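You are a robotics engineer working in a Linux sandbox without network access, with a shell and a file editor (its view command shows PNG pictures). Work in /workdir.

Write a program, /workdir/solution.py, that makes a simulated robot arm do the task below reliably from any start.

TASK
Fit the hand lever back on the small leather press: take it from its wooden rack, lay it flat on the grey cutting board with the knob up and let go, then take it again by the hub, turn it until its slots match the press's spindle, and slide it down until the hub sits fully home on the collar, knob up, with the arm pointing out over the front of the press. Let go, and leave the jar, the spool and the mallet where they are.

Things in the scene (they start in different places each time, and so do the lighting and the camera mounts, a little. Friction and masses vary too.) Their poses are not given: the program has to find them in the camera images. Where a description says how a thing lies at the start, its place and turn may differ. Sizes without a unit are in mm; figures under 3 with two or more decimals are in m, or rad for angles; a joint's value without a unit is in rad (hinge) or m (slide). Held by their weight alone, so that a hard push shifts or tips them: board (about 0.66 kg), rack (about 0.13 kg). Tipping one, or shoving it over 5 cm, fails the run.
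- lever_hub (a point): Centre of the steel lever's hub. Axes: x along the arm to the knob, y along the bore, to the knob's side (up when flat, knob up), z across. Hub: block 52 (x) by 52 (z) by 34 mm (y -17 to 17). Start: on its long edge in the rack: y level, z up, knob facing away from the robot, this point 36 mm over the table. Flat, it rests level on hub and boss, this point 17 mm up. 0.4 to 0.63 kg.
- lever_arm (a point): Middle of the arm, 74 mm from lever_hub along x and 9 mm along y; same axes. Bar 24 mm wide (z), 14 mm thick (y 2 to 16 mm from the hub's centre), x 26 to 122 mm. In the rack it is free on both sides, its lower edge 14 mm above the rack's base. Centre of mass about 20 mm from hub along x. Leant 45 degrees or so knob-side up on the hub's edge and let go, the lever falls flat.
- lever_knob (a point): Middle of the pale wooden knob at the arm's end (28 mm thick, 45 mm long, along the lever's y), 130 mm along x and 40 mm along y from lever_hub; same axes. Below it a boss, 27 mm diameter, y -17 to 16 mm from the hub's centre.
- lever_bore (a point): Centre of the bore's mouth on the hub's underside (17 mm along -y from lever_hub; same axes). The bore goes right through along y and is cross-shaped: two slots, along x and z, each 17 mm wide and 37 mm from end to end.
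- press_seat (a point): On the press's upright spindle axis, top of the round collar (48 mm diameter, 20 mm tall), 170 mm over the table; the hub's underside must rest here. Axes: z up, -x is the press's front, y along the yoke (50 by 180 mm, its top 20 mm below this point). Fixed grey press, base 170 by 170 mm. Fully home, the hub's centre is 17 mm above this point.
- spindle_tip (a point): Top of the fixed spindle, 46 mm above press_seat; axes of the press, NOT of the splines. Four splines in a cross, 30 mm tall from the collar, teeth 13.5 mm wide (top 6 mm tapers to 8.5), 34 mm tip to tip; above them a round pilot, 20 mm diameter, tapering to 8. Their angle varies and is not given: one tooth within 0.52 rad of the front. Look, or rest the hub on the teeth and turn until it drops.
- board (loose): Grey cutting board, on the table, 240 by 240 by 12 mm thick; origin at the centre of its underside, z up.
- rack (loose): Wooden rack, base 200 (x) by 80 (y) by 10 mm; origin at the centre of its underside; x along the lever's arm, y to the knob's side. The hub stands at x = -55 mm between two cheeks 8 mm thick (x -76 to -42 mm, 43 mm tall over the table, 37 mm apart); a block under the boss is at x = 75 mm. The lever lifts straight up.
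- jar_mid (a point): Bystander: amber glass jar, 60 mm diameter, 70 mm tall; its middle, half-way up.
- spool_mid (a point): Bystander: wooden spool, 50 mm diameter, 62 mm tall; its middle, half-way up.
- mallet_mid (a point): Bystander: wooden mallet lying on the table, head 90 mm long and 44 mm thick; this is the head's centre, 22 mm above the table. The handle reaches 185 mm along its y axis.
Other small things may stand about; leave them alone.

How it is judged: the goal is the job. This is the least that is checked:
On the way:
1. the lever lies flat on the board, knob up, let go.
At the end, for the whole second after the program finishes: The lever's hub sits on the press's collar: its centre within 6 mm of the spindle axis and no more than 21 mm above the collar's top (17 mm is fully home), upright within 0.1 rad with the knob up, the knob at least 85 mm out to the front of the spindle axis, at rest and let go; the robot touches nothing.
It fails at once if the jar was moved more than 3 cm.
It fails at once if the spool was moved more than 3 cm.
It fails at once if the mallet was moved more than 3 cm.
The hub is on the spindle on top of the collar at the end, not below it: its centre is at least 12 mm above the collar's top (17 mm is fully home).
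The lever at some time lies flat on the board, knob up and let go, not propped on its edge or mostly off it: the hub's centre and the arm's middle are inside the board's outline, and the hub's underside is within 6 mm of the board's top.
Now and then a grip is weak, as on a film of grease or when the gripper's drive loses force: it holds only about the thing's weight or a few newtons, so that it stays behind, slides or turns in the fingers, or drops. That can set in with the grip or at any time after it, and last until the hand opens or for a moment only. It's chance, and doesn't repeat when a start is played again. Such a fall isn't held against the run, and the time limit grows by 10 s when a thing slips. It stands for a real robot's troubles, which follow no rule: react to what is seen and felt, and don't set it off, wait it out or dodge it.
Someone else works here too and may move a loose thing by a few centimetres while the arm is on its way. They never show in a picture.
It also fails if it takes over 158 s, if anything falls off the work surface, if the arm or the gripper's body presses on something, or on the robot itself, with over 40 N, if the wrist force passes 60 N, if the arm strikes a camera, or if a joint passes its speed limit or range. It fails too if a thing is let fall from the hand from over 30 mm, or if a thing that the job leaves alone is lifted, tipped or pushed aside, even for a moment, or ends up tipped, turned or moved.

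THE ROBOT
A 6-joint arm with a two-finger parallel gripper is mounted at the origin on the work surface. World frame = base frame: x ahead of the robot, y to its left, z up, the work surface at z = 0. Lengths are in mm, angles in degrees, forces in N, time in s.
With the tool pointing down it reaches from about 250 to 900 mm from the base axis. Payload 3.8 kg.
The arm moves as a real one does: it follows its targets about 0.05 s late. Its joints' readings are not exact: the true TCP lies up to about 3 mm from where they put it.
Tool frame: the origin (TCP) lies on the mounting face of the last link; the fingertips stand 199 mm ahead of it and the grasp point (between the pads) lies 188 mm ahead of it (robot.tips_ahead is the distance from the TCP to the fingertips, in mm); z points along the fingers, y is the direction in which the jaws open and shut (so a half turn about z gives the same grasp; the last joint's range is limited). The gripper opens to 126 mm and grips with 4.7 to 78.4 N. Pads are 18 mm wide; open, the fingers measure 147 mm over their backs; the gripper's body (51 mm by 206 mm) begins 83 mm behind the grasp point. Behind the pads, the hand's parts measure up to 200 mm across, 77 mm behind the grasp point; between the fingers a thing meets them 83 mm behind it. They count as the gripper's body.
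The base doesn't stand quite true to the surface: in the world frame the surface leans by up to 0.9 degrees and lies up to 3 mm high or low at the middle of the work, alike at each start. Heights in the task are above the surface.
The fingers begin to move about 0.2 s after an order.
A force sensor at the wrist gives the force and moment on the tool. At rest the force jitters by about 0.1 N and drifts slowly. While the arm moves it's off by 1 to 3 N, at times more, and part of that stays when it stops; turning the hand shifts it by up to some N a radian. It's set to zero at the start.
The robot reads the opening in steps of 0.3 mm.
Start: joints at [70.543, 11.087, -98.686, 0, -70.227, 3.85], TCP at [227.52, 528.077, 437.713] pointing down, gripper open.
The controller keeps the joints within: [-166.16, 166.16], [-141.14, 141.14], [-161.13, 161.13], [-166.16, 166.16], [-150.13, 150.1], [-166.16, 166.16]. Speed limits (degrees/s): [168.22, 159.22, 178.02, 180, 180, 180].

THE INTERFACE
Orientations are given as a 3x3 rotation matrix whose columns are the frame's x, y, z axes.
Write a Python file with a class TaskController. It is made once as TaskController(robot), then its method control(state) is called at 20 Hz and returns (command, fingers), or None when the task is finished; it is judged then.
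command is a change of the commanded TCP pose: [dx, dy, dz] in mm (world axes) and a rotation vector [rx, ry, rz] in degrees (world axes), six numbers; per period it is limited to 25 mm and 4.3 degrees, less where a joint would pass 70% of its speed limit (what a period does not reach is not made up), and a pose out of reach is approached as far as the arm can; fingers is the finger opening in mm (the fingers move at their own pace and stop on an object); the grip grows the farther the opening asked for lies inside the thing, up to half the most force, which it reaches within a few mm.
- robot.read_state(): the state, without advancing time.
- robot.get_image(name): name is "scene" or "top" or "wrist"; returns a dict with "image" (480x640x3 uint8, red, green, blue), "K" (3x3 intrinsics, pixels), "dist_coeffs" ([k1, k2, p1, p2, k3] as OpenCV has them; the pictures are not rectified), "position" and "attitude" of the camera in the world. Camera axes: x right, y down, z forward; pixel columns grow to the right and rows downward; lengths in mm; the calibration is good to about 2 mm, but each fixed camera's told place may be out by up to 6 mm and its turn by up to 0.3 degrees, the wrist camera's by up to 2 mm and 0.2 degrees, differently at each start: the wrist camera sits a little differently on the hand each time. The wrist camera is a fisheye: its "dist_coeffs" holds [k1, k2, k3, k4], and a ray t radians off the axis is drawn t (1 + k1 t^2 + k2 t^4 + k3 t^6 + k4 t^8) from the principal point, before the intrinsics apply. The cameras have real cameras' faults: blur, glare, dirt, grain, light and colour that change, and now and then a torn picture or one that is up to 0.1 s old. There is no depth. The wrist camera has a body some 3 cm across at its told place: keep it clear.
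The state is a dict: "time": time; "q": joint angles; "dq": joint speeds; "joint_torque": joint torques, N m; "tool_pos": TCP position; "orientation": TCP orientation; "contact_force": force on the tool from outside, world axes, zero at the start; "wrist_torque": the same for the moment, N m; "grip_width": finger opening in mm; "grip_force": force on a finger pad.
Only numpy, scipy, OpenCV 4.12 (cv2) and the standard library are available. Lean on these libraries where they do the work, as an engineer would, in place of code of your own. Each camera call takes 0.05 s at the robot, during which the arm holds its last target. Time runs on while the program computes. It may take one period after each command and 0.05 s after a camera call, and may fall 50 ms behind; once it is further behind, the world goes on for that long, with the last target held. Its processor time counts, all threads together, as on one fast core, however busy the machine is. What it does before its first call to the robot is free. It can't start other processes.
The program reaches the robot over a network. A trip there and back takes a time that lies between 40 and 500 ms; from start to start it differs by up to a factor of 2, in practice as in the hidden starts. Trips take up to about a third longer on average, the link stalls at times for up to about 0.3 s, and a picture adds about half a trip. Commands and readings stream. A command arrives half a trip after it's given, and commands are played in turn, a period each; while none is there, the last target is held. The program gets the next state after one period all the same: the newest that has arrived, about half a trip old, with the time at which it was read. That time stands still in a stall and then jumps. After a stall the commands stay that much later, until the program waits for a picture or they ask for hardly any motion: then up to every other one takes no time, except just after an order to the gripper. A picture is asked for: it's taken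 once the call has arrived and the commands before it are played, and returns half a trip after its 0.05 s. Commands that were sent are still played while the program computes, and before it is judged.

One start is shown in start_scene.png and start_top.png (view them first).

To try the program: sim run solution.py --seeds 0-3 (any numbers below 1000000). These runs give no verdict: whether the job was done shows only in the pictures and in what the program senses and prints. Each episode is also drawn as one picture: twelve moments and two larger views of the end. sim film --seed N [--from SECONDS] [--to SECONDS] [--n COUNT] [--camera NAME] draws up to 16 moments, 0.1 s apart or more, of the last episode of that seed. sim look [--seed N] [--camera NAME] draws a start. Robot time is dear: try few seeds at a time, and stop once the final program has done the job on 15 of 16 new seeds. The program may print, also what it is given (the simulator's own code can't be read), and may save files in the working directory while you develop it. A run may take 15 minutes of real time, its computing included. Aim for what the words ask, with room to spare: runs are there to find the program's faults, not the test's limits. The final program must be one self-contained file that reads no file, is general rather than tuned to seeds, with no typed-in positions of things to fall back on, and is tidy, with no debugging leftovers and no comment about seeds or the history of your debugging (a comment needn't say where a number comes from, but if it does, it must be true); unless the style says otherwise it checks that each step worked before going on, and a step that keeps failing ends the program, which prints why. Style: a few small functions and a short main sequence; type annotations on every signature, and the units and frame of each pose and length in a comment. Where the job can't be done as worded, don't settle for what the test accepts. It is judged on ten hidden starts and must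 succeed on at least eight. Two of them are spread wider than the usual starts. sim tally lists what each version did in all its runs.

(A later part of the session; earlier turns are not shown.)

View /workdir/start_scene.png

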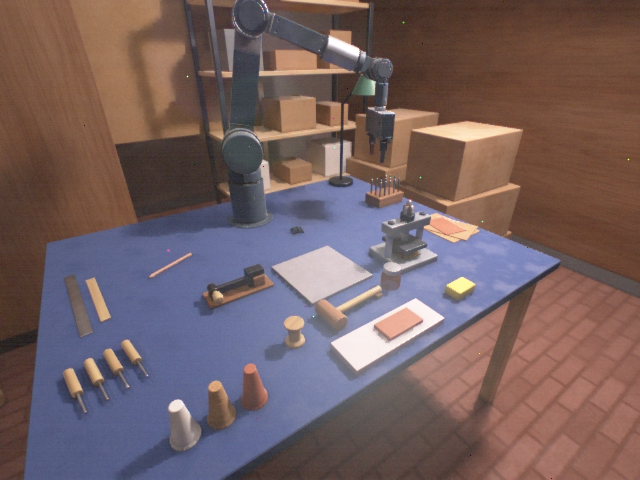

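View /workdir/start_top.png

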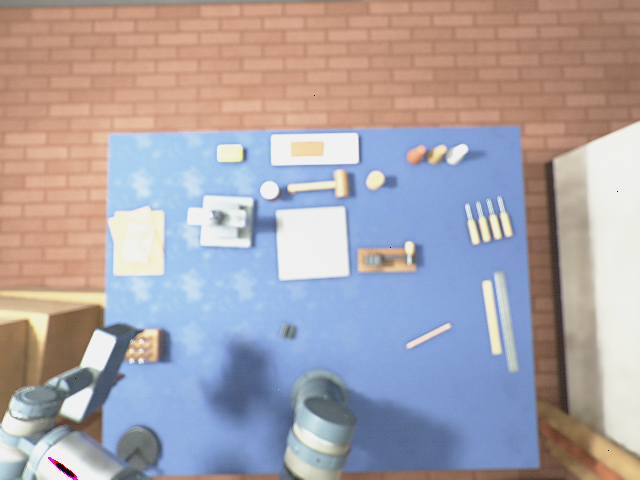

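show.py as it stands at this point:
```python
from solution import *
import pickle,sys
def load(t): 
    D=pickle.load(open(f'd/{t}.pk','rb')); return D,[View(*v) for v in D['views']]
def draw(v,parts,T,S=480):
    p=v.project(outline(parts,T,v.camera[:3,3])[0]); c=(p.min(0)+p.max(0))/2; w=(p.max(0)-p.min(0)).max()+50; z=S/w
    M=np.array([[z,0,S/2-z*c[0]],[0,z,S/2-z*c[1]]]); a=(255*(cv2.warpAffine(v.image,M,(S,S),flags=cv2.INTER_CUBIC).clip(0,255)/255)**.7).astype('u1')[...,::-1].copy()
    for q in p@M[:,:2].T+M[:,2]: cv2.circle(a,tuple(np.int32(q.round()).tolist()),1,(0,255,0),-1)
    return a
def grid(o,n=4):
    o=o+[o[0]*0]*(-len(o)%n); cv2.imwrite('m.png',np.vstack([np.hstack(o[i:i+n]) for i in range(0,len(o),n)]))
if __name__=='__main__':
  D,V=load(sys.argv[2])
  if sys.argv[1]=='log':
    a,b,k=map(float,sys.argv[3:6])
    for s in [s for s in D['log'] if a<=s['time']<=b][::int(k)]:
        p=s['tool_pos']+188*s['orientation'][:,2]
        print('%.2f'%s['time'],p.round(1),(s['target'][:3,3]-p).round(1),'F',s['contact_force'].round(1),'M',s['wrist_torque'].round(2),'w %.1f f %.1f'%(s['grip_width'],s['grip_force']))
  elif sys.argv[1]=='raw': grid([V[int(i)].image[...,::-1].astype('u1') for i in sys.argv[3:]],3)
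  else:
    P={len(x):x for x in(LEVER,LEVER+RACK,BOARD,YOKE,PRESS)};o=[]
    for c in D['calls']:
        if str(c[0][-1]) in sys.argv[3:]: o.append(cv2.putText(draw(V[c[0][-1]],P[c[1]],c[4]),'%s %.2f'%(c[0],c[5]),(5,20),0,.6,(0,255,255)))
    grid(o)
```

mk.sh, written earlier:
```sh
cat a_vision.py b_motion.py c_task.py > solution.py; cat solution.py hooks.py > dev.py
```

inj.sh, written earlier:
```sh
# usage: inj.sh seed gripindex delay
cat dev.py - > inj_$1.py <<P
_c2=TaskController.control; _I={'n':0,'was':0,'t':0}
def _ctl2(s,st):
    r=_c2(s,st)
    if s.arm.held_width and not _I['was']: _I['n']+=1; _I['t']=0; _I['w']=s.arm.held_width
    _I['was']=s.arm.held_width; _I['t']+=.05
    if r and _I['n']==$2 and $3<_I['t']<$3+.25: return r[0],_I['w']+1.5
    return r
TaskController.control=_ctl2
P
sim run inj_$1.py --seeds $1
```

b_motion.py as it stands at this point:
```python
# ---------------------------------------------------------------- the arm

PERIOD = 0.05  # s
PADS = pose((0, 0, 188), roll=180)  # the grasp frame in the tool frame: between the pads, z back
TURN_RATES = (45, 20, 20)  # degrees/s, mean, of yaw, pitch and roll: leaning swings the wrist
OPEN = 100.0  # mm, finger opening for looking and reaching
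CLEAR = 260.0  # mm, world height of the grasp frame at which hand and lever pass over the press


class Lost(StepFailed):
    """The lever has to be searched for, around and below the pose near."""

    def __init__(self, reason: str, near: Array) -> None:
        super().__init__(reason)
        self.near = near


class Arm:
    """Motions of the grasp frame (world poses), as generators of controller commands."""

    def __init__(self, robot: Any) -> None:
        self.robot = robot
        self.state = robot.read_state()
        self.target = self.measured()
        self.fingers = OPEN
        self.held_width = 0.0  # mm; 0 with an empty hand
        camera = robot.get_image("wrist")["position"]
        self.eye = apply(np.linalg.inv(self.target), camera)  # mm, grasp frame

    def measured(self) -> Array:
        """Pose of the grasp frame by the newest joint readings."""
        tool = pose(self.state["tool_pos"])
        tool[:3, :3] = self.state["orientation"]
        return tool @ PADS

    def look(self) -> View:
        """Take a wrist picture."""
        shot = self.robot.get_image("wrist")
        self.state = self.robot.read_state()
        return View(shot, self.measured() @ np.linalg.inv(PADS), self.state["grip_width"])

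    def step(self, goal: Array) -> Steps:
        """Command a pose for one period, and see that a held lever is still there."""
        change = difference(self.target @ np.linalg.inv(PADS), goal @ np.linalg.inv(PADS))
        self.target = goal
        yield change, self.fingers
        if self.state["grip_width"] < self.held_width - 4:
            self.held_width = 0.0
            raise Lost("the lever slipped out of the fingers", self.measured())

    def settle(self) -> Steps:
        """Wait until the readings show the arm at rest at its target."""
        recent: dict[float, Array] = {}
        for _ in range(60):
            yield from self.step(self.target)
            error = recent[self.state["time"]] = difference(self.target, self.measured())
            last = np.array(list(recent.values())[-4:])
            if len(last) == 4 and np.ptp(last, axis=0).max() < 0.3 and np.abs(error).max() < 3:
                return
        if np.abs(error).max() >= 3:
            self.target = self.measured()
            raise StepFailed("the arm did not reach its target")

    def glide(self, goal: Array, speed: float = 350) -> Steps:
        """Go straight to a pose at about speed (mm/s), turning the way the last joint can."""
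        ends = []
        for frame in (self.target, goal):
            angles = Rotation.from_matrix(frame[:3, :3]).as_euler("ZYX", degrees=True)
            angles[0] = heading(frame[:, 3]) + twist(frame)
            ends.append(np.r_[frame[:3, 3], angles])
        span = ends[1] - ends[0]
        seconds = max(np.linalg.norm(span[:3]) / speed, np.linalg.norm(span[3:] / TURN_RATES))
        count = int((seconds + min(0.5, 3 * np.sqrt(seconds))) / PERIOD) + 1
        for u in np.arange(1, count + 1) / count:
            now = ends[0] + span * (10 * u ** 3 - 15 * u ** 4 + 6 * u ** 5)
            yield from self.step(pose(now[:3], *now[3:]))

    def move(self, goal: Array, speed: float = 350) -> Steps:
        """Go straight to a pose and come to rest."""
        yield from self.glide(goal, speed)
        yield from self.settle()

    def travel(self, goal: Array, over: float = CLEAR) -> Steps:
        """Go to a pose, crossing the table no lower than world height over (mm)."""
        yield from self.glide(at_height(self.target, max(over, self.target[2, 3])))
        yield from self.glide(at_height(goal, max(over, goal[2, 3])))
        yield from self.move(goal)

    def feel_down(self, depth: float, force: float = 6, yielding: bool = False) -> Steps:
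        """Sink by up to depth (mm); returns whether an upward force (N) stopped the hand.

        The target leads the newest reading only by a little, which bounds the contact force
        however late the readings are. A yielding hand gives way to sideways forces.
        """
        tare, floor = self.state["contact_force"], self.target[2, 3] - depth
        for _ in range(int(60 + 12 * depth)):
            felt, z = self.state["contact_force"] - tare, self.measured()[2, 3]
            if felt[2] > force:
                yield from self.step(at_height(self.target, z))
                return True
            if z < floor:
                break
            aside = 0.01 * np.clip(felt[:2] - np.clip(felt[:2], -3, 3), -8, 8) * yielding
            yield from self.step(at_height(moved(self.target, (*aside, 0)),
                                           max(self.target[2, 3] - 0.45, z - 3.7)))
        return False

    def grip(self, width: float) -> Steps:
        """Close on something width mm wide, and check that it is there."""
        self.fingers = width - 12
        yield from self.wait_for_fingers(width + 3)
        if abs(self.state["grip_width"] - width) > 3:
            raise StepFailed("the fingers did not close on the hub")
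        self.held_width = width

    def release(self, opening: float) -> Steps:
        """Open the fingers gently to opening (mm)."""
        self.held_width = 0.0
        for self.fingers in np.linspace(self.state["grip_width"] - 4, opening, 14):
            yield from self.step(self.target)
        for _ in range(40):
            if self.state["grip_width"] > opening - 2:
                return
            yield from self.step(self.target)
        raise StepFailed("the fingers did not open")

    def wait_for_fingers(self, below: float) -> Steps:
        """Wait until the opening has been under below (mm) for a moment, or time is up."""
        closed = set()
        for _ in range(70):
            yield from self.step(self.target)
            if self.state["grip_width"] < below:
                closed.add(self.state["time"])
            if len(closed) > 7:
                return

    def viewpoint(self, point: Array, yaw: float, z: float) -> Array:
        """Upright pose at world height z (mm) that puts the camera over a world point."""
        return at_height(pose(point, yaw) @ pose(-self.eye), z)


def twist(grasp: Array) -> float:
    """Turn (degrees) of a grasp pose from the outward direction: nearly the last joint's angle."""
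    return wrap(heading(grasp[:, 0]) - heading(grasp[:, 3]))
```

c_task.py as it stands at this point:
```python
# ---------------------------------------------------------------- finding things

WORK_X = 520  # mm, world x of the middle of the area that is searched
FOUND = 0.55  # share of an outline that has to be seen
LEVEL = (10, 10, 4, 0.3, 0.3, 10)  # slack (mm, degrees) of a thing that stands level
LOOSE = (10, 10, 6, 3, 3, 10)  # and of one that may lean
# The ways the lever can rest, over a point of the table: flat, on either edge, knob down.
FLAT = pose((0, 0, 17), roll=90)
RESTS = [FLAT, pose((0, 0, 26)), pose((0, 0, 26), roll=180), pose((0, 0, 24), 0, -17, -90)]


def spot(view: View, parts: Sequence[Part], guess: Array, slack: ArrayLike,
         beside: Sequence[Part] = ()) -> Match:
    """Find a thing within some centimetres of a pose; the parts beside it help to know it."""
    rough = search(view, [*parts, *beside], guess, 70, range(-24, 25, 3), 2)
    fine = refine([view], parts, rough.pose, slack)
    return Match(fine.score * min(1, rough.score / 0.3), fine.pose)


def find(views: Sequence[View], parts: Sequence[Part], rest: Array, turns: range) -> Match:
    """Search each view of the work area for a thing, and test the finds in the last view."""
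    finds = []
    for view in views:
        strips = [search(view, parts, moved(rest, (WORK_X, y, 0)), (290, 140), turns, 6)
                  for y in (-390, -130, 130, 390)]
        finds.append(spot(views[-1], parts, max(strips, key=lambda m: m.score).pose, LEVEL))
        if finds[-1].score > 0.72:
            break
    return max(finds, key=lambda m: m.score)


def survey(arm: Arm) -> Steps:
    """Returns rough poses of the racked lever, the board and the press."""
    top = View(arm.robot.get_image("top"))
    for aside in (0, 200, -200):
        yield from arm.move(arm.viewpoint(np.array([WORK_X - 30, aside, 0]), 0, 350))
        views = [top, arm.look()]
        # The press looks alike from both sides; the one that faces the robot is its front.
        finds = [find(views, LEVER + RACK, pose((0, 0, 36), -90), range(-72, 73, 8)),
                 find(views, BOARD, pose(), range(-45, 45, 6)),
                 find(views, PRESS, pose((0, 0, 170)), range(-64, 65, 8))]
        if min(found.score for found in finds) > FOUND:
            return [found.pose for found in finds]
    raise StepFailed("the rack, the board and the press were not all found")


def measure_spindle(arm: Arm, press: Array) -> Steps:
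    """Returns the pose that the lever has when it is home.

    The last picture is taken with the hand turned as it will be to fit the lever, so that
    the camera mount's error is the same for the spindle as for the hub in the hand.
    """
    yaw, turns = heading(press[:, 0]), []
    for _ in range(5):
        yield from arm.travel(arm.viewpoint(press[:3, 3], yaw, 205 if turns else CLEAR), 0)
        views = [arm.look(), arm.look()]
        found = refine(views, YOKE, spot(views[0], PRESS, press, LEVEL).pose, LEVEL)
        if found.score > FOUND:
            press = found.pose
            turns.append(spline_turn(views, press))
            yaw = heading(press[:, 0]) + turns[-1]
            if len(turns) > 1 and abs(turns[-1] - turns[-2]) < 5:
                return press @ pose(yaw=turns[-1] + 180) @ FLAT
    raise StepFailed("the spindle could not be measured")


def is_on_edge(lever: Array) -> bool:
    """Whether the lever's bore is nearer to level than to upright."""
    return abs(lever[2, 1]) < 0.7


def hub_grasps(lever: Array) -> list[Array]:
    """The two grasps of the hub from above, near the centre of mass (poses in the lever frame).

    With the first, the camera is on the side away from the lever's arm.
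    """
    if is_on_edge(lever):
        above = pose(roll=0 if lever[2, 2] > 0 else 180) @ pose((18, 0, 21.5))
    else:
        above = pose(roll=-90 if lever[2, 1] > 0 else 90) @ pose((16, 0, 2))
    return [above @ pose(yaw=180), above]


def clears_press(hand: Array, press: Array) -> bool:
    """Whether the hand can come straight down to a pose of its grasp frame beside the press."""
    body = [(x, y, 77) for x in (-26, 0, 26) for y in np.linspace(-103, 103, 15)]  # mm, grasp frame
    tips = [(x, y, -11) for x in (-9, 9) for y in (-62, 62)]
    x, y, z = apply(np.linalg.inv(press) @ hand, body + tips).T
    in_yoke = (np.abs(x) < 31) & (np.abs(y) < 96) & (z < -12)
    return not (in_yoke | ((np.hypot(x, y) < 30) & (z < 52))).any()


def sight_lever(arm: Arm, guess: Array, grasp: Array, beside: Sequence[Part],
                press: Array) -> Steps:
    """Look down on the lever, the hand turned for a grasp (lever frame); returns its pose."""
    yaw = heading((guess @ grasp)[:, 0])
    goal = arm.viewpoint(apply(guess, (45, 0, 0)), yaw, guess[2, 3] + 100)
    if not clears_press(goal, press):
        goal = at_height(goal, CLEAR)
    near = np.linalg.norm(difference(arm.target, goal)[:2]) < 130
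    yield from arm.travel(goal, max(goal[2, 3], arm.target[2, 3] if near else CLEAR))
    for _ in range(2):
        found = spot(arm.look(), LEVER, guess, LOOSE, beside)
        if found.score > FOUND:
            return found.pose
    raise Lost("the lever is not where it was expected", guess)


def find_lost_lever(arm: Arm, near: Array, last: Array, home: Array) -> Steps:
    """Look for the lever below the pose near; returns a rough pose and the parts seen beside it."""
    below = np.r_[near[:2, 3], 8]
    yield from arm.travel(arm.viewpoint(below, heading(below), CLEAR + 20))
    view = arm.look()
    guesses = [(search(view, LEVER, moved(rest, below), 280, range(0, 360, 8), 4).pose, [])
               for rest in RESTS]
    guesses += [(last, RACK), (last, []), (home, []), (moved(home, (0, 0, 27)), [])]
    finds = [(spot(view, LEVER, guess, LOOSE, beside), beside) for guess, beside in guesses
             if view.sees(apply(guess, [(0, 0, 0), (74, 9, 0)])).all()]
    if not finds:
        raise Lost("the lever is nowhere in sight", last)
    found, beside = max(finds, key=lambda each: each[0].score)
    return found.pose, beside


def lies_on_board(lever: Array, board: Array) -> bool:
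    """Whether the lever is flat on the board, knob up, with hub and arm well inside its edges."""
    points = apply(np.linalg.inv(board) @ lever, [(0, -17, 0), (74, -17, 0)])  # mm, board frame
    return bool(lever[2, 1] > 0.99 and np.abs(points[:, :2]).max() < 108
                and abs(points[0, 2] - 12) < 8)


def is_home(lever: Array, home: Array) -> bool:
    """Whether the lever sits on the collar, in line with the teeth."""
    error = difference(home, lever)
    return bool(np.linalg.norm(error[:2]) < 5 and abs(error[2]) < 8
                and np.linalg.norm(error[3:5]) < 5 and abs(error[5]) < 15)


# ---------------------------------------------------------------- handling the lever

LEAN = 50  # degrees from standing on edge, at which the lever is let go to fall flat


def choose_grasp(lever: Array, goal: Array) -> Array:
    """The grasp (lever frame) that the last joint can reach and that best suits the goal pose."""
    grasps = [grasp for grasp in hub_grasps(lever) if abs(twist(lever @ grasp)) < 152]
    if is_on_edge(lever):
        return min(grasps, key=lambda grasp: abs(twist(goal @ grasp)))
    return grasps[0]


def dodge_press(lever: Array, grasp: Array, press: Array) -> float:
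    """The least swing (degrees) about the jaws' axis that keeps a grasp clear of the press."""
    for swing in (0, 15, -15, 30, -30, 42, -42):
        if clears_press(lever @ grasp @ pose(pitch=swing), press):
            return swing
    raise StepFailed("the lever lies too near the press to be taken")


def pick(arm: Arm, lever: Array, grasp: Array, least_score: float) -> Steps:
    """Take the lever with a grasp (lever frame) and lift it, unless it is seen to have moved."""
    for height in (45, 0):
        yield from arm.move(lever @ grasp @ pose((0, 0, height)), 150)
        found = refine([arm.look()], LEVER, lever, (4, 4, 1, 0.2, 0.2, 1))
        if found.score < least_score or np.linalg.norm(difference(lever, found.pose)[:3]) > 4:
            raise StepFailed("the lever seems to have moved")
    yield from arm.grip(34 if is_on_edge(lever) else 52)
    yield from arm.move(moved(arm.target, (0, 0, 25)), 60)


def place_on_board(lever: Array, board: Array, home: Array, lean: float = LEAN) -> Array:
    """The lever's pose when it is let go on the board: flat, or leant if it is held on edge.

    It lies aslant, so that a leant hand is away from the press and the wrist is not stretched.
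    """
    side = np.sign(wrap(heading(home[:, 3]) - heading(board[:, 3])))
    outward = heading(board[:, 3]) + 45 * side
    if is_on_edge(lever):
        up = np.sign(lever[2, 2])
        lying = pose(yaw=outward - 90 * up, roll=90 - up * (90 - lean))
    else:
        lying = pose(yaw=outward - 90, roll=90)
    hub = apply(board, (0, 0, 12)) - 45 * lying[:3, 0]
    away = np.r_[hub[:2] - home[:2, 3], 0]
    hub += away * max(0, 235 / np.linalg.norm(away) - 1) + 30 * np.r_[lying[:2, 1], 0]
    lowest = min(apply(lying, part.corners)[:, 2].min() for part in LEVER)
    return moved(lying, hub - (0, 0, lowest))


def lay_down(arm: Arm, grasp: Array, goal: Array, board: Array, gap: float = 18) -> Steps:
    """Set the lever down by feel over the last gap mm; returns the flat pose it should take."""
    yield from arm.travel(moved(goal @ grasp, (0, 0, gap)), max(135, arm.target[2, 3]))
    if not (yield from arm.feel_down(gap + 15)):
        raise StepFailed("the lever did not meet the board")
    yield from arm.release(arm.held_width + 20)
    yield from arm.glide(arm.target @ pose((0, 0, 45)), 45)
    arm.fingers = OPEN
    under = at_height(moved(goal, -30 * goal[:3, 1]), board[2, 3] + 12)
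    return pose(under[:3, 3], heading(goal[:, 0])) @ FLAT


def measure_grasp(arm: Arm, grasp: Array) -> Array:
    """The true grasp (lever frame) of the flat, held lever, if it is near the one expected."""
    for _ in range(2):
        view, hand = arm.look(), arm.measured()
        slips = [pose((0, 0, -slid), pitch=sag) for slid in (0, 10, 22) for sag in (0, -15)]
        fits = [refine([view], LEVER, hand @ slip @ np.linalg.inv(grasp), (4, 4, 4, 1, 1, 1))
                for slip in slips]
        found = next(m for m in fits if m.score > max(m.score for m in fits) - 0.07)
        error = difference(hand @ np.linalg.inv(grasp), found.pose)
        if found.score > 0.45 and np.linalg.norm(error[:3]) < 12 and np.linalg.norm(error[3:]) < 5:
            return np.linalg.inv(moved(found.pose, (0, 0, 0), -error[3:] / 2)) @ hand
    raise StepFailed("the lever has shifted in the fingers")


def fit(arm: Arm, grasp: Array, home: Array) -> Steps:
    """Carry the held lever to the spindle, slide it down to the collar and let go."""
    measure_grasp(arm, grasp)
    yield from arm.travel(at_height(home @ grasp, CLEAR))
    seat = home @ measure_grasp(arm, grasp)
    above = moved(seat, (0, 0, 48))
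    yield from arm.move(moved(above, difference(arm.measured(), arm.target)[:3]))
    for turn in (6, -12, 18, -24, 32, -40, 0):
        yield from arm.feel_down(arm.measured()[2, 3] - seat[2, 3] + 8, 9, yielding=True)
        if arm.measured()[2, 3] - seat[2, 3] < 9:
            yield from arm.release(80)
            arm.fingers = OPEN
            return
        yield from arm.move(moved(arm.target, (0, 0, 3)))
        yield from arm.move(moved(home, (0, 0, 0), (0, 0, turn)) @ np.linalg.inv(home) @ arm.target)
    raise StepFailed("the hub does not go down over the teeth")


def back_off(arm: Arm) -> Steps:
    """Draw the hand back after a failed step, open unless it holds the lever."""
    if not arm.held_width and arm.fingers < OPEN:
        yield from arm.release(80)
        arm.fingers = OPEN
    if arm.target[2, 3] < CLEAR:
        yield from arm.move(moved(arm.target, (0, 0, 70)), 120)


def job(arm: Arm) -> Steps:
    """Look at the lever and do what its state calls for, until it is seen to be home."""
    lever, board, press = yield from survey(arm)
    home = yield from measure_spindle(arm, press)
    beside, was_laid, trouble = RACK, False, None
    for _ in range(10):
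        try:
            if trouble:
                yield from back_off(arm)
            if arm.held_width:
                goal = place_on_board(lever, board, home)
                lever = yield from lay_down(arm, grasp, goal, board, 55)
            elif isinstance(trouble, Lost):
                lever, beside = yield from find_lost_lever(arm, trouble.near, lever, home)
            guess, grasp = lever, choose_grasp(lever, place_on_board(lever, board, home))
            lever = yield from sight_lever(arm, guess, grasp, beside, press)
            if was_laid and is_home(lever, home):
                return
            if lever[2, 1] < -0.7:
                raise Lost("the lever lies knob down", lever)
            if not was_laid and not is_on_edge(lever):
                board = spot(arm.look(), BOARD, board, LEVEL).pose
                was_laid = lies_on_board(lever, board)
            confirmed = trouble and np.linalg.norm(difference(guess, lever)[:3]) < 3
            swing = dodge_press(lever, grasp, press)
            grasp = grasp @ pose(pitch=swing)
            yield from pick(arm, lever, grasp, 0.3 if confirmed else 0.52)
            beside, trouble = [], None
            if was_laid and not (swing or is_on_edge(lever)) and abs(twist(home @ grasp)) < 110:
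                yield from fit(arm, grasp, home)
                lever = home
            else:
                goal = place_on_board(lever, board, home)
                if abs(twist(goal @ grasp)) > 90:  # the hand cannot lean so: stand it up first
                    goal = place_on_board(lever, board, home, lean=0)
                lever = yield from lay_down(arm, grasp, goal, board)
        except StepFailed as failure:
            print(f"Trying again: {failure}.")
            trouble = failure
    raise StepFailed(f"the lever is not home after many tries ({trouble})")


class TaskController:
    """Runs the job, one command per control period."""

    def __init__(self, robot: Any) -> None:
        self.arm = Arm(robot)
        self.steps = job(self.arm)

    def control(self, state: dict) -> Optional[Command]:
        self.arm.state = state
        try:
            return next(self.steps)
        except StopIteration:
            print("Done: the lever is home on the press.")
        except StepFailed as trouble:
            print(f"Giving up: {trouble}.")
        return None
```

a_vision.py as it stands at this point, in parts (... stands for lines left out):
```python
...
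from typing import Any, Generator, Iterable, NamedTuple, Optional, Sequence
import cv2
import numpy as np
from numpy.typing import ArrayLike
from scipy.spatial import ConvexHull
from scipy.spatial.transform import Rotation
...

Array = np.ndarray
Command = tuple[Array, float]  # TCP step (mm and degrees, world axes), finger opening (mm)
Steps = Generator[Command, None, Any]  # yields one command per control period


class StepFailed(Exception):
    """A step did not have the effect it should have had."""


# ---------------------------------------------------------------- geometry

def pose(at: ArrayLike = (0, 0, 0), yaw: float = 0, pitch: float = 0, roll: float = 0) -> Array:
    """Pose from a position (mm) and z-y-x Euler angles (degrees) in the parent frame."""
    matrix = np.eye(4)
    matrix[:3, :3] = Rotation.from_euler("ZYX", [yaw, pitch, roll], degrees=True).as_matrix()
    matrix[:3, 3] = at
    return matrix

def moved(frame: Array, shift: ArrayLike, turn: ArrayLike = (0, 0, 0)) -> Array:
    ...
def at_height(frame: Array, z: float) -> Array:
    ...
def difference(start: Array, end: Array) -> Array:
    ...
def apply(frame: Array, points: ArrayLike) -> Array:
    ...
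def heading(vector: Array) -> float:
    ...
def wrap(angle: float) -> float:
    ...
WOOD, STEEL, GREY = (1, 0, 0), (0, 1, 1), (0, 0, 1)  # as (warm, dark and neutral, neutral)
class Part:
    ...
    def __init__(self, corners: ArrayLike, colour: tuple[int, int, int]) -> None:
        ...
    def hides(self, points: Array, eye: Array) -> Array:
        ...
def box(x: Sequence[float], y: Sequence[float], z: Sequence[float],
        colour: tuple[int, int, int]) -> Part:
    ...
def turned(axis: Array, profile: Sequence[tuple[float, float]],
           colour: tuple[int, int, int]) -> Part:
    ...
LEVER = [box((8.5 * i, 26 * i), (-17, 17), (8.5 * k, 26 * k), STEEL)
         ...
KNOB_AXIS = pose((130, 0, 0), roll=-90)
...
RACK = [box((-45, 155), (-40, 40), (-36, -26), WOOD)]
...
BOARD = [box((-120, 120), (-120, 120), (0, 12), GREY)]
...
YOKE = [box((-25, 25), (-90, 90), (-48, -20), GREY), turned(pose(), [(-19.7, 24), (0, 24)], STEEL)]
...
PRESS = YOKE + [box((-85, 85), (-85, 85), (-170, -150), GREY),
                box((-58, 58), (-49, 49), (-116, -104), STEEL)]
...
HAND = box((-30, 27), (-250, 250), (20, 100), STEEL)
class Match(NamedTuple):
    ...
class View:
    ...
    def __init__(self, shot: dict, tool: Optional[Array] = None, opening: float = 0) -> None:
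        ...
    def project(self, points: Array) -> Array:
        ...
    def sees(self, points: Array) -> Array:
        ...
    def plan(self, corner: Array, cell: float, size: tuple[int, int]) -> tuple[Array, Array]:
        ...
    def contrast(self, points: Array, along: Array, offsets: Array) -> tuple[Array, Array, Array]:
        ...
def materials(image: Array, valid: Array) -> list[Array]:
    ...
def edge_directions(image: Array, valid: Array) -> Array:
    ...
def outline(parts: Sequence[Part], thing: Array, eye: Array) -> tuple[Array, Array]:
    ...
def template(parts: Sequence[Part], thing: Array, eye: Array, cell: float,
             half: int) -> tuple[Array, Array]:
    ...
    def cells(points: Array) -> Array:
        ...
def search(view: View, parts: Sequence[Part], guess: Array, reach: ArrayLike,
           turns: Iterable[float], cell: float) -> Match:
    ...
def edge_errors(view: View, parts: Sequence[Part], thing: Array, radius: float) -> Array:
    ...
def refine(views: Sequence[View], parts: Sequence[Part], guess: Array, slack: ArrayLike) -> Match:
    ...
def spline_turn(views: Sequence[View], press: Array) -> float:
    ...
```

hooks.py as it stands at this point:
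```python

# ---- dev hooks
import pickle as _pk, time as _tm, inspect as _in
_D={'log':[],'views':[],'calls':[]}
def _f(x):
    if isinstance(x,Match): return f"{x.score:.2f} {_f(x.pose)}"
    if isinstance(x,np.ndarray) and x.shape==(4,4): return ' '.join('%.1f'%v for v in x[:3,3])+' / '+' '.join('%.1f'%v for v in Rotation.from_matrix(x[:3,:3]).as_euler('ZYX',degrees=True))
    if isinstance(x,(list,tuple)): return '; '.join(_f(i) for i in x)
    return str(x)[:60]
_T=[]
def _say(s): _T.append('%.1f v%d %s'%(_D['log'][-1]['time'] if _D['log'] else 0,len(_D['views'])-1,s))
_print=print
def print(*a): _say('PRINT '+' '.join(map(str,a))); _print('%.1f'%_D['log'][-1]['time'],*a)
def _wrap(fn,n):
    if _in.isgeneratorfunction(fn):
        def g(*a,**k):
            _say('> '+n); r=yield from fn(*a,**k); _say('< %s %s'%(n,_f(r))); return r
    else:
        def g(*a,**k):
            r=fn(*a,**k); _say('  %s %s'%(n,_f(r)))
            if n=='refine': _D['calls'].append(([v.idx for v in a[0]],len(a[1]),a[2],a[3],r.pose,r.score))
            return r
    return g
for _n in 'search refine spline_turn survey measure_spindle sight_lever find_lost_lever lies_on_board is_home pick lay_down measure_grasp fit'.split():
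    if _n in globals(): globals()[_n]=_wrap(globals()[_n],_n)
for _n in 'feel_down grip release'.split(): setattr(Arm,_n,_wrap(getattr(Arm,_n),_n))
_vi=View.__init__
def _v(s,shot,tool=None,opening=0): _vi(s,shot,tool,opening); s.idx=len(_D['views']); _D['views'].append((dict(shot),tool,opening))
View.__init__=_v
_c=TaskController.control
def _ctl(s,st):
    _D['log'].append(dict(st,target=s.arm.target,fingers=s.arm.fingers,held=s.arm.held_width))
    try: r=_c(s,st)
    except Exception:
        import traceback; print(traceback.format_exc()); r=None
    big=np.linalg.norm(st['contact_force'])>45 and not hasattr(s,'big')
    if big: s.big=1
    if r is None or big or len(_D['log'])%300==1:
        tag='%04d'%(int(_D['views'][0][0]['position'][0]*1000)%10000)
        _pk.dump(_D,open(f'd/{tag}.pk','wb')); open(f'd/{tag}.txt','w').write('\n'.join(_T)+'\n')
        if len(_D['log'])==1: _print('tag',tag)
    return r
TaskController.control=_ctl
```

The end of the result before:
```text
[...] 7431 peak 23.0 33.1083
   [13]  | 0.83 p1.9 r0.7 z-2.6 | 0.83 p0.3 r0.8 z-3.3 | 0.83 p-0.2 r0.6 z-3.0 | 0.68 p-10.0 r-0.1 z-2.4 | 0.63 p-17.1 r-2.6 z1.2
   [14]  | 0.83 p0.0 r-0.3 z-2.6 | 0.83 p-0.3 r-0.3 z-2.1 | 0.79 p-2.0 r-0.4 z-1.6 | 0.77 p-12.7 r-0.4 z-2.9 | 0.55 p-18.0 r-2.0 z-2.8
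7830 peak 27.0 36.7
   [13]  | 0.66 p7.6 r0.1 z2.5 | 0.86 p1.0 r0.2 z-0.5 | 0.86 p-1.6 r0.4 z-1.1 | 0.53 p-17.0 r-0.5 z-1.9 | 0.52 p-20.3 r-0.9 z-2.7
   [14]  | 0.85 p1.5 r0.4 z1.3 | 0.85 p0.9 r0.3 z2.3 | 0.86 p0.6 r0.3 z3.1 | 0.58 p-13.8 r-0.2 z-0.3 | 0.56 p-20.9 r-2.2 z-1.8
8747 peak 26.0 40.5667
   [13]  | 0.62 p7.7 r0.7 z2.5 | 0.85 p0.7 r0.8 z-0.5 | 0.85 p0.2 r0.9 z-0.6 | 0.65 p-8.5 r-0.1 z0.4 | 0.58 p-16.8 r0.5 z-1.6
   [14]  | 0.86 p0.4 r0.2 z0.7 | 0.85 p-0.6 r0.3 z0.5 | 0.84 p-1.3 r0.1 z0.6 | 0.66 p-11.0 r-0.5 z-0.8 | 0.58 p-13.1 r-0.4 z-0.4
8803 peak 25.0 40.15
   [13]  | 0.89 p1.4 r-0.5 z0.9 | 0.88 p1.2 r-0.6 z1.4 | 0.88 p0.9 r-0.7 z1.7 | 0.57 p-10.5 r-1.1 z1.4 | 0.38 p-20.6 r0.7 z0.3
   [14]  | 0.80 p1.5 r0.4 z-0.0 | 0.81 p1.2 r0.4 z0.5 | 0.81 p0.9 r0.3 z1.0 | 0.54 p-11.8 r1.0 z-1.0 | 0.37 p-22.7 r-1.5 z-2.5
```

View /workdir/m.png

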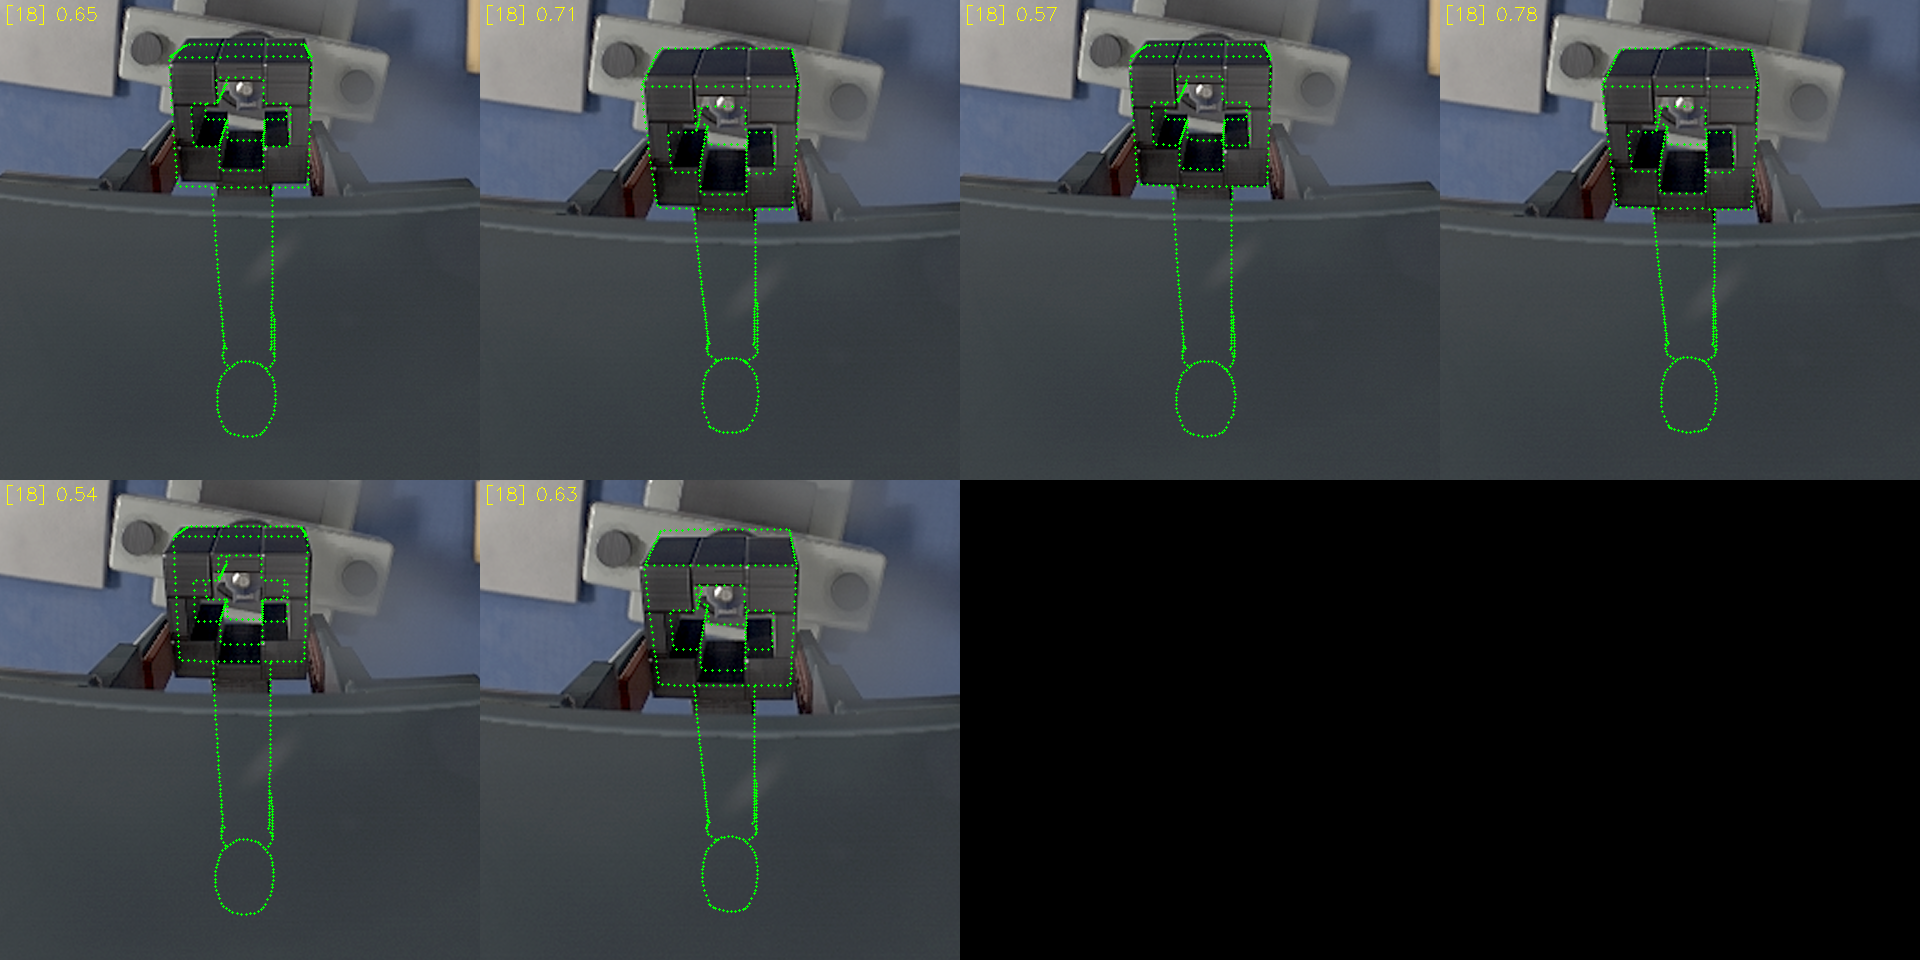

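```bash
cd /workdir; python3 show.py log 0141 21.5 28 4; for f in d/*.txt; do echo $f $(grep -m1 '< sight' $f) $(grep -A2 -m1 '> pick' $f | tail -2); done; python3 show.py fit 0141 6 7 8
```

View /workdir/m.png

```text
21.50 [ 443.8 -172.3   99.8] [0.4 0.5 0. ] F [-1.8  0.3  0.5] M [-0.03 -0.05 -0.05] w 100.1 f 0.0
22.58 [ 443.9 -172.4  100.1] [ 0.3  0.6 -5. ] F [-2.1  0.5  0.5] M [-0.02 -0.05 -0.05] w 100.1 f 0.0
22.77 [ 444.2 -172.4  100.7] [ -0.1   0.5 -23.4] F [-2.   0.2  0.1] M [-0.01 -0.06 -0.04] w 100.1 f 0.0
22.99 [ 444.4 -171.8  100.7] [ -0.3  -0.2 -41.2] F [-1.5  0.   0.5] M [ 0.   -0.05 -0.03] w 100.1 f 0.0
23.19 [ 448.6 -173.    99.7] [ -4.5   0.9 -44.9] F [-1.8  0.8  1.1] M [-0.02 -0.08 -0.03] w 100.1 f 0.0
23.38 [ 449.5 -173.2   82.5] [ -5.4   1.1 -27.7] F [-1.   0.3 -0.5] M [ 0.01 -0.06 -0.04] w 100.1 f 0.0
23.57 [ 444.1 -171.5   62.8] [-0.  -0.5 -8. ] F [-2.5  0.2  0.9] M [-0.01 -0.04 -0.03] w 100.1 f 0.0
23.77 [ 444.3 -171.9   55.1] [-0.1 -0.1 -0.2] F [-1.7  0.1  0. ] M [-0.02 -0.04 -0.03] w 100.1 f 0.0
24.91 [ 444.3 -171.9   55. ] [-0.2 -0.1 -0.2] F [-1.9  0.3  0.5] M [-0.   -0.04 -0.07] w 100.1 f 0.0
25.08 [ 444.3 -171.9   55. ] [-0.2 -0.1 -0.2] F [-1.8  0.2  0.3] M [-0.02 -0.06 -0.04] w 100.1 f 0.0
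25.31 [ 444.  -171.8   55.5] [ 0.1 -0.2 -0.7] F [-1.9  0.2  0.2] M [-0.01 -0.05 -0.06] w 100.1 f 0.0
25.51 [ 444.  -171.8   55.5] [ 0.1 -0.2 -0.7] F [-1.8  0.2  0.1] M [-0.01 -0.06 -0.04] w 100.1 f 0.0
25.68 [ 444.  -171.8   55.5] [ 0.1 -0.2 -0.7] F [-1.9  0.1  0.2] M [-0.   -0.05 -0.04] w 71.9 f 0.0
25.89 [ 445.2 -172.2   56.3] [-1.1  0.1 -1.5] F [ 2.9  1.2 16.6] M [ 0.36 -0.95 -0.03] w 33.7 f 53.4
26.11 [ 445.1 -172.2   56.5] [-1.   0.1 -1.7] F [-2.4  0.6 19.2] M [ 0.1   0.38 -0.05] w 33.7 f 49.2
26.31 [ 445.1 -172.2   56.5] [-1.   0.1 -1.4] F [-2.2  0.6 19.1] M [ 0.12  0.37 -0.04] w 33.7 f 49.3
26.47 [ 445.1 -172.2   56.5] [-1.   0.1  2.9] F [-2.2  0.7 19.2] M [ 0.12  0.37 -0.05] w 33.7 f 49.3
26.70 [ 445.1 -172.2   56.5] [-1.   0.1 12.1] F [-2.3  0.7 19.2] M [ 0.12  0.36 -0.05] w 33.7 f 49.3
26.88 [ 445.1 -172.2   56.5] [-1.   0.1 20.4] F [-2.2  0.6 18.6] M [ 0.12  0.36 -0.04] w 33.7 f 49.2
27.09 [ 444.2 -171.9   58.9] [-0.1 -0.1 20.9] F [-1.7  0.7 -4.5] M [-0.02 -0.03 -0.04] w 33.7 f 39.2
27.29 [ 440.9 -171.    67.2] [ 3.2 -1.  12.7] F [-2.2  0.  -3.9] M [ 0.03 -0.03 -0.03] w 33.4 f 39.2
27.48 [ 443.7 -171.9   77.4] [ 0.4 -0.2  2.5] F [-1.3 -0.1 -4.3] M [ 0.   -0.05 -0.04] w 33.4 f 39.2
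27.71 [ 444.3 -172.    80.8] [-0.2  0.  -1. ] F [-1.8  0.4 -4.5] M [-0.    0.01 -0.05] w 33.4 f 39.2
27.86 [ 444.3 -172.    80.8] [-0.1  0.   0.3] F [-1.6  0.4 -4.4] M [-0.01 -0.03 -0.04] w 33.4 f 39.2
d/0131.txt 19.7 v6 < sight_lever 512.2 349.0 38.7 / -93.7 -0.0 0.1 22.6 v7 refine 0.80 512.6 348.4 38.7 / -94.1 -0.0 0.1 25.1 v8 refine 0.84 512.6 348.0 38.5 / -93.7 -0.0 0.1
d/0141.txt 18.9 v6 < sight_lever 435.7 -156.2 33.3 / -62.3 -0.2 -0.2 21.5 v7 refine 0.72 435.5 -156.1 33.3 / -62.3 -0.2 -0.2 23.9 v8 refine 0.60 435.4 -156.4 33.5 / -62.2 -0.2 -0.3
d/0818.txt 16.3 v6 < sight_lever 528.1 -119.0 41.3 / -84.1 -0.8 0.9 18.4 v7 refine 0.73 528.0 -120.1 41.1 / -84.0 -0.8 0.9 20.5 v8 refine 0.65 527.6 -120.9 40.9 / -83.9 -0.8 0.9
d/2862.txt 15.8 v6 < sight_lever 593.6 275.8 33.0 / -103.8 0.8 0.7 18.2 v7 refine 0.77 593.9 275.5 33.0 / -104.1 0.8 0.7 20.1 v8 refine 0.91 594.0 275.6 32.9 / -104.0 0.8 0.7
d/3082.txt 19.4 v6 < sight_lever 479.1 273.2 35.5 / -82.1 -2.2 -2.7 22.3 v7 refine 0.93 479.5 272.7 35.4 / -82.4 -2.2 -2.7 24.6 v8 refine 0.88 479.7 272.4 35.6 / -82.4 -2.2 -2.7
d/5434.txt 18.5 v6 < sight_lever 472.5 -132.2 36.7 / -101.7 -0.6 0.6 20.9 v7 refine 0.76 472.3 -132.3 36.5 / -101.7 -0.6 0.6 22.9 v8 refine 0.63 474.1 -132.8 36.4 / -102.0 -0.6 0.6
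d/7431.txt 16.2 v6 < sight_lever 459.8 283.3 34.9 / -101.0 -1.2 1.7 18.6 v7 refine 0.68 460.0 282.4 34.9 / -100.7 -1.1 1.7 20.5 v8 refine 0.54 459.8 282.5 34.9 / -100.9 -1.2 1.7
d/7830.txt 18.0 v6 < sight_lever 527.8 248.2 35.3 / -82.4 -0.3 0.5 20.6 v7 refine 0.94 527.8 247.7 35.4 / -82.4 -0.3 0.4 22.7 v8 refine 0.93 528.6 247.8 35.3 / -82.5 -0.3 0.4
d/8747.txt 20.0 v6 < sight_lever 492.8 282.6 36.7 / -79.8 -0.2 -1.3 22.8 v7 refine 0.96 493.7 282.4 36.6 / -80.2 -0.2 -1.3 25.3 v8 refine 0.97 493.9 282.3 36.6 / -79.7 -0.2 -1.3
d/8803.txt 18.7 v6 < sight_lever 599.4 -153.3 33.2 / -98.6 0.3 0.4 21.3 v7 refine 0.80 599.4 -152.8 33.3 / -98.4 0.3 0.4 23.7 v8 refine 0.55 599.3 -153.2 33.3 / -98.3 0.2 0.4
```

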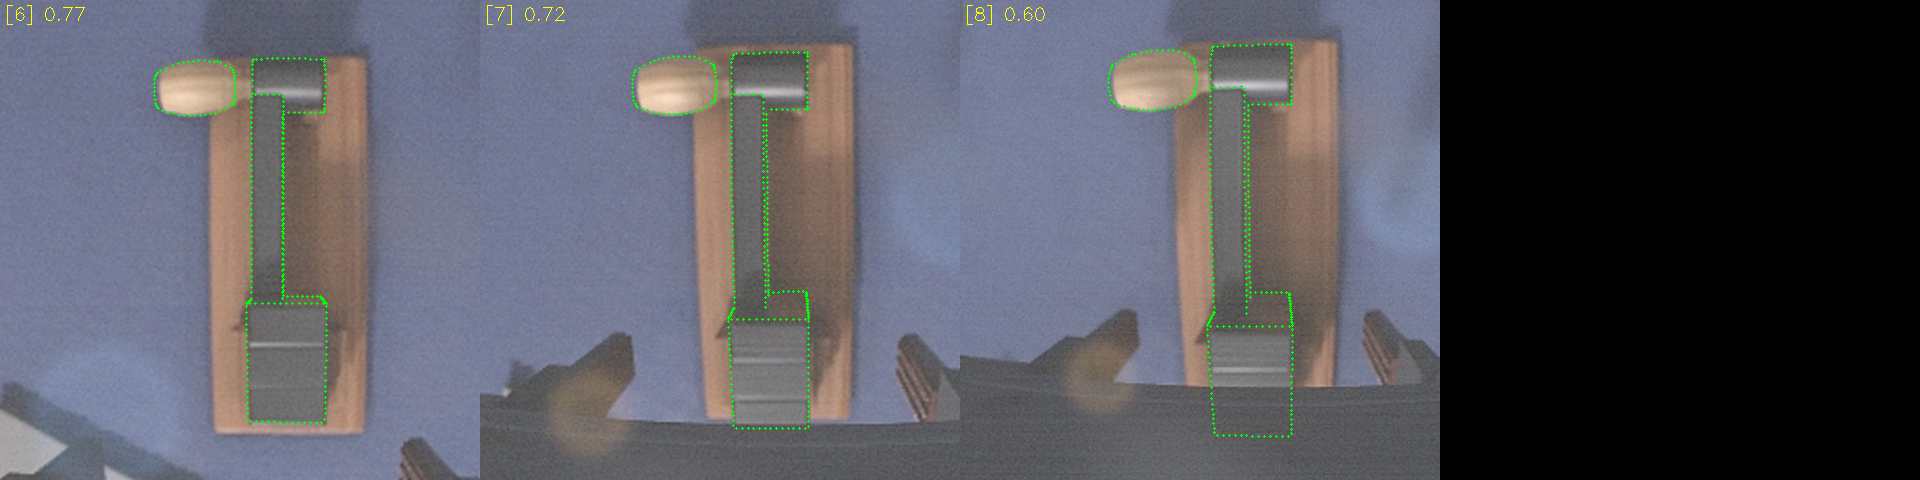

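```bash
cd /workdir; python3 - <<'E'
s=open('b_motion.py').read()
a=s.index('    def feel_down');b=s.index('    def release(')
s=s[:a]+'''    def feel_down(self, expected: float, force: float, yielding: bool = False) -> Steps:
        """Sink towards world height expected (mm); returns whether a force (N) stopped the hand.

        The target leads the newest reading only by a little, which bounds the contact force
        however late the readings are. A yielding hand gives way to sideways forces.
        """
        tare = self.state["contact_force"]
        for _ in range(int(200 + 10 * (self.target[2, 3] - expected))):
            felt, z = self.state["contact_force"] - tare, self.measured()[2, 3]
            if felt[2] > force:
                yield from self.step(at_height(self.target, z + 0.3))
                return True
            if z < expected - 14:
                break
            aside = 0.01 * np.clip(felt[:2] - np.clip(felt[:2], -3, 3), -8, 8) * yielding
            lead = 3.7 if z > expected + 7 else 2.6
            yield from self.step(at_height(moved(self.target, (*aside, 0)),
                                           max(self.target[2, 3] - 0.45, z - lead)))
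        return False

    def grip(self, width: float) -> Steps:
        """Close on something width mm wide, and check that it is there."""
        self.fingers = width - 12
        readings = set()
        for _ in range(70):
            yield from self.step(self.target)
            if abs(self.state["grip_width"] - width) < 3:
                readings.add(self.state["time"])
            if len(readings) > 7:
                self.held_width = width
                return
        raise StepFailed("the fingers did not close on the hub")

'''+s[b:]
a=s.index('    def wait_for_fingers');b=s.index('    def viewpoint');s=s[:a]+s[b:]
s=s.replace('''        yield from self.glide(at_height(goal, max(over, goal[2, 3])))
        yield from self.move(goal)
''','''        yield from self.move(at_height(goal, max(over, goal[2, 3])))
        if over > goal[2, 3]:
            yield from self.move(goal)
''')
s=s.replace('''    def settle(self) -> Steps:
        """Wait until the readings show the arm at rest at its target."""''','''    def settle(self) -> Steps:
        """Wait for the readings to show the arm at rest; returns whether it is at its target."""''')
s=s.replace('''                return
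        if np.abs(error).max() >= 3:
            self.target = self.measured()
            raise StepFailed("the arm did not reach its target")
''','''                break
        return np.abs(error).max() < 3
''').replace("for _ in range(60):","for _ in range(50):")
s=s.replace('''        yield from self.glide(goal, speed)
        yield from self.settle()
''','''        for _ in range(2):
            yield from self.glide(goal, speed)
            if (yield from self.settle()):
                return
            self.target = self.measured()
        raise StepFailed("the arm did not reach its target")
''')
open('b_motion.py','w').write(s)

s=open('c_task.py').read()
s=s.replace("pose((18, 0, 21.5))","pose((25, 0, 18))").replace('''    With the first, the camera is on the side away from the lever's arm.
''','''    With the first, the camera is on the side away from the lever's arm. On edge, the pads
    take the end of the hub that stands out of the rack's cheeks.
''')
a=s.index('def find_lost_lever');b=s.index('def lies_on_board')
s=s[:a]+'''def find_lost_lever(arm: Arm, near: Array, last: Array, home: Array) -> Steps:
    """Search for the lever, first below the pose near; returns its pose and the parts beside it."""
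    lookouts = [(near[:2, 3], heading(arm.target[:, 0])),
                ((380, 150), -90), ((380, -150), 90), ((WORK_X, 0), 0)]  # mm and degrees, world
    for place, yaw in lookouts:
        below = np.r_[place, 6]
        yield from arm.travel(pose((*place, CLEAR + 50), yaw))
        view = arm.look()
        guesses = [(last, []), (last, RACK), (home, []), (moved(home, (0, 0, 27)), [])]
        guesses += [(search(view, LEVER, moved(rest, below), 330, range(0, 360, 9), 5).pose, [])
                    for rest in RESTS]
        found, beside = max(((spot(view, LEVER, guess, LOOSE, beside), beside)
                             for guess, beside in guesses), key=lambda each: each[0].score)
        if found.score > FOUND + 0.08:
            return found.pose, beside
    raise Hopeless("the lever is nowhere to be seen")


'''+s[b:]
s=s.replace("abs(error[2]) < 8\n","-12 < error[2] < 8\n")
s=s.replace('raise StepFailed("the lever lies too near','raise Hopeless("the lever lies too near').replace('raise Lost("the lever lies knob down", lever)','raise Hopeless("the lever lies knob down, and the hand cannot turn it over")')
a=s.index('def pick');b=s.index('def place_on_board')
s=s[:a]+'''def pick(arm: Arm, lever: Array, grasp: Array, least_score: float) -> Steps:
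    """Take the lever with a grasp (lever frame) and lift it, unless it is seen to have moved."""
    for height in (50, 0):
        yield from arm.move(lever @ grasp @ pose((0, 0, height)), 150)
        found = refine([arm.look()], LEVER, lever, (4, 4, 4, 1, 1, 2))
        if found.score < least_score or np.linalg.norm(difference(lever, found.pose)[:2]) > 4:
            raise StepFailed("the lever seems to have moved")
    yield from arm.grip(34 if is_on_edge(lever) else 52)
    try:
        yield from arm.move(moved(arm.target, (0, 0, LIFT)), 60)
    except Lost as lost:
        raise StepFailed("the lever stayed behind") from lost


'''+s[b:]
s=s.replace("let go to fall flat\n","let go to fall flat\nLIFT = 29  # mm, first lift, after which the grip is checked\n")
s=s.replace('''    yield from arm.travel(moved(goal @ grasp, (0, 0, gap)), max(135, arm.target[2, 3]))
    if not (yield from arm.feel_down(gap + 15)):''','''    hand, over = goal @ grasp, max(135, arm.target[2, 3])
    lean = difference(pose(yaw=heading(hand[:, 0])), hand)[3:]
    yield from arm.travel(at_height(moved(hand, (0, 0, 0), -0.55 * lean), over), over)
    yield from arm.move(moved(hand, (0, 0, gap)))
    if not (yield from arm.feel_down(hand[2, 3], 6)):''')
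a=s.index('def measure_grasp');b=s.index('def back_off')
s=s[:a]+'''def measure_grasp(arm: Arm, grasp: Array, slide: float, sag: float) -> Optional[Array]:
    """The true grasp (lever frame) of the flat lever; None if over slide mm or sag degrees off."""
    for _ in range(2):
        view, hand = arm.look(), arm.measured()
        slips = [pose((0, 0, z), pitch=pitch) for z in (0, -10, -22) for pitch in (0, -14)]
        fits = [refine([view], LEVER, hand @ slip @ np.linalg.inv(grasp), (4, 4, 4, 4, 4, 1))
                for slip in slips]
        found = next(m for m in fits if m.score > max(m.score for m in fits) - 0.07)
        error = difference(grasp, np.linalg.inv(found.pose) @ hand).reshape(2, 3)
        if found.score > 0.5 and (np.linalg.norm(error, axis=1) < (slide, sag)).all():
            return np.linalg.inv(found.pose) @ hand
    return None


def carry_to_spindle(arm: Arm, grasp: Array, home: Array) -> Steps:
    """Bring the lifted lever just over the spindle; returns the hand's pose with the lever home."""
    if measure_grasp(arm, grasp, 8, 4) is None:
        if (yield from arm.feel_down(arm.target[2, 3] - LIFT, 6)):
            yield from arm.release(80)
        raise StepFailed("the lever slides in the fingers")
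    yield from arm.travel(at_height(home @ grasp, CLEAR))
    true_grasp = measure_grasp(arm, grasp, 18, 20)
    if true_grasp is None:
        raise StepFailed("the lever has shifted in the fingers")
    servo_error = difference(arm.measured(), arm.target)[:2]
    yield from arm.move(moved(home @ true_grasp, (*servo_error, 48)))
    return home @ true_grasp


def slide_home(arm: Arm, seat: Array, home: Array) -> Steps:
    """Lower the hand to the pose seat, turning the hub if it stops on the teeth, and let go."""
    for turn in (6, -12, 18, -24, 32, -40, 0):
        yield from arm.feel_down(seat[2, 3], 9, yielding=True)
        if arm.measured()[2, 3] - seat[2, 3] < 9:
            yield from arm.release(80)
            arm.fingers = OPEN
            return
        yield from arm.glide(moved(arm.target, (0, 0, 3)))
        yield from arm.move(moved(home, (0, 0, 0), (0, 0, turn)) @ np.linalg.inv(home) @ arm.target)
    raise StepFailed("the hub does not go down over the teeth")


'''+s[b:]
s=s.replace("                yield from fit(arm, grasp, home)\n","                seat = yield from carry_to_spindle(arm, grasp, home)\n                yield from slide_home(arm, seat, home)\n")
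s=s.replace("        except StepFailed as trouble:\n            print(f\"Giving","        except (StepFailed, Hopeless) as trouble:\n            print(f\"Giving").replace("board, 55)","board, 45)")
open('c_task.py','w').write(s)
s=open('a_vision.py').read()
s=s.replace('''should have had."""
''','''should have had."""


class Hopeless(Exception):
    """Trying again would not help."""
''')
open('a_vision.py','w').write(s)
E
sed -i 's/measure_grasp fit/measure_grasp carry_to_spindle slide_home dodge_press/' hooks.py; sh mk.sh; sh inj.sh 32 2 3.3;  sh inj.sh 33 2 5.3; sh inj.sh 34 1 2.0
```

```text
seed 32: ran (133.17 s, 8.53 s of it while the program computed)
  peaks (forces smoothed over 0.04 s; joint_speed as a share of its limit): {'wrist_N': 15.42, 'joint_speed': 0.4}
  printed:
    tag 3082
    29.5 Trying again: the lever slipped out of the fingers.
    54.3 Trying again: the lever slipped out of the fingers.
    130.5 Done: the lever is home on the press.
seed 32 drawn, picture: /workdir/pics/film_14_32.png
1 run
seed 33: ran (80.48 s, 6.19 s of it while the program computed)
  peaks (forces smoothed over 0.04 s; joint_speed as a share of its limit): {'wrist_N': 6.74, 'joint_speed': 0.4}; upsets: ['board was moved 18 mm at 33.1 s']
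  printed:
    tag 8388
    65.5 Trying again: the lever has shifted in the fingers.
    67.6 Trying again: the lever slipped out of the fingers.
    77.8 Done: the lever is home on the press.
seed 33 drawn, picture: /workdir/pics/film_15_33.png
1 run
seed 34: ran (83.54 s, 16.07 s of it while the program computed)
  peaks (forces smoothed over 0.04 s; joint_speed as a share of its limit): {'wrist_N': 6.38, 'joint_speed': 0.52}
  printed:
    tag 9324
    31.4 Trying again: the lever slipped out of the fingers.
    47.0 Trying again: the lever is not where it was expected.
    78.5 Giving up: the lever is nowhere to be seen.
seed 34 drawn, picture: /workdir/pics/film_16_34.png
1 run
```

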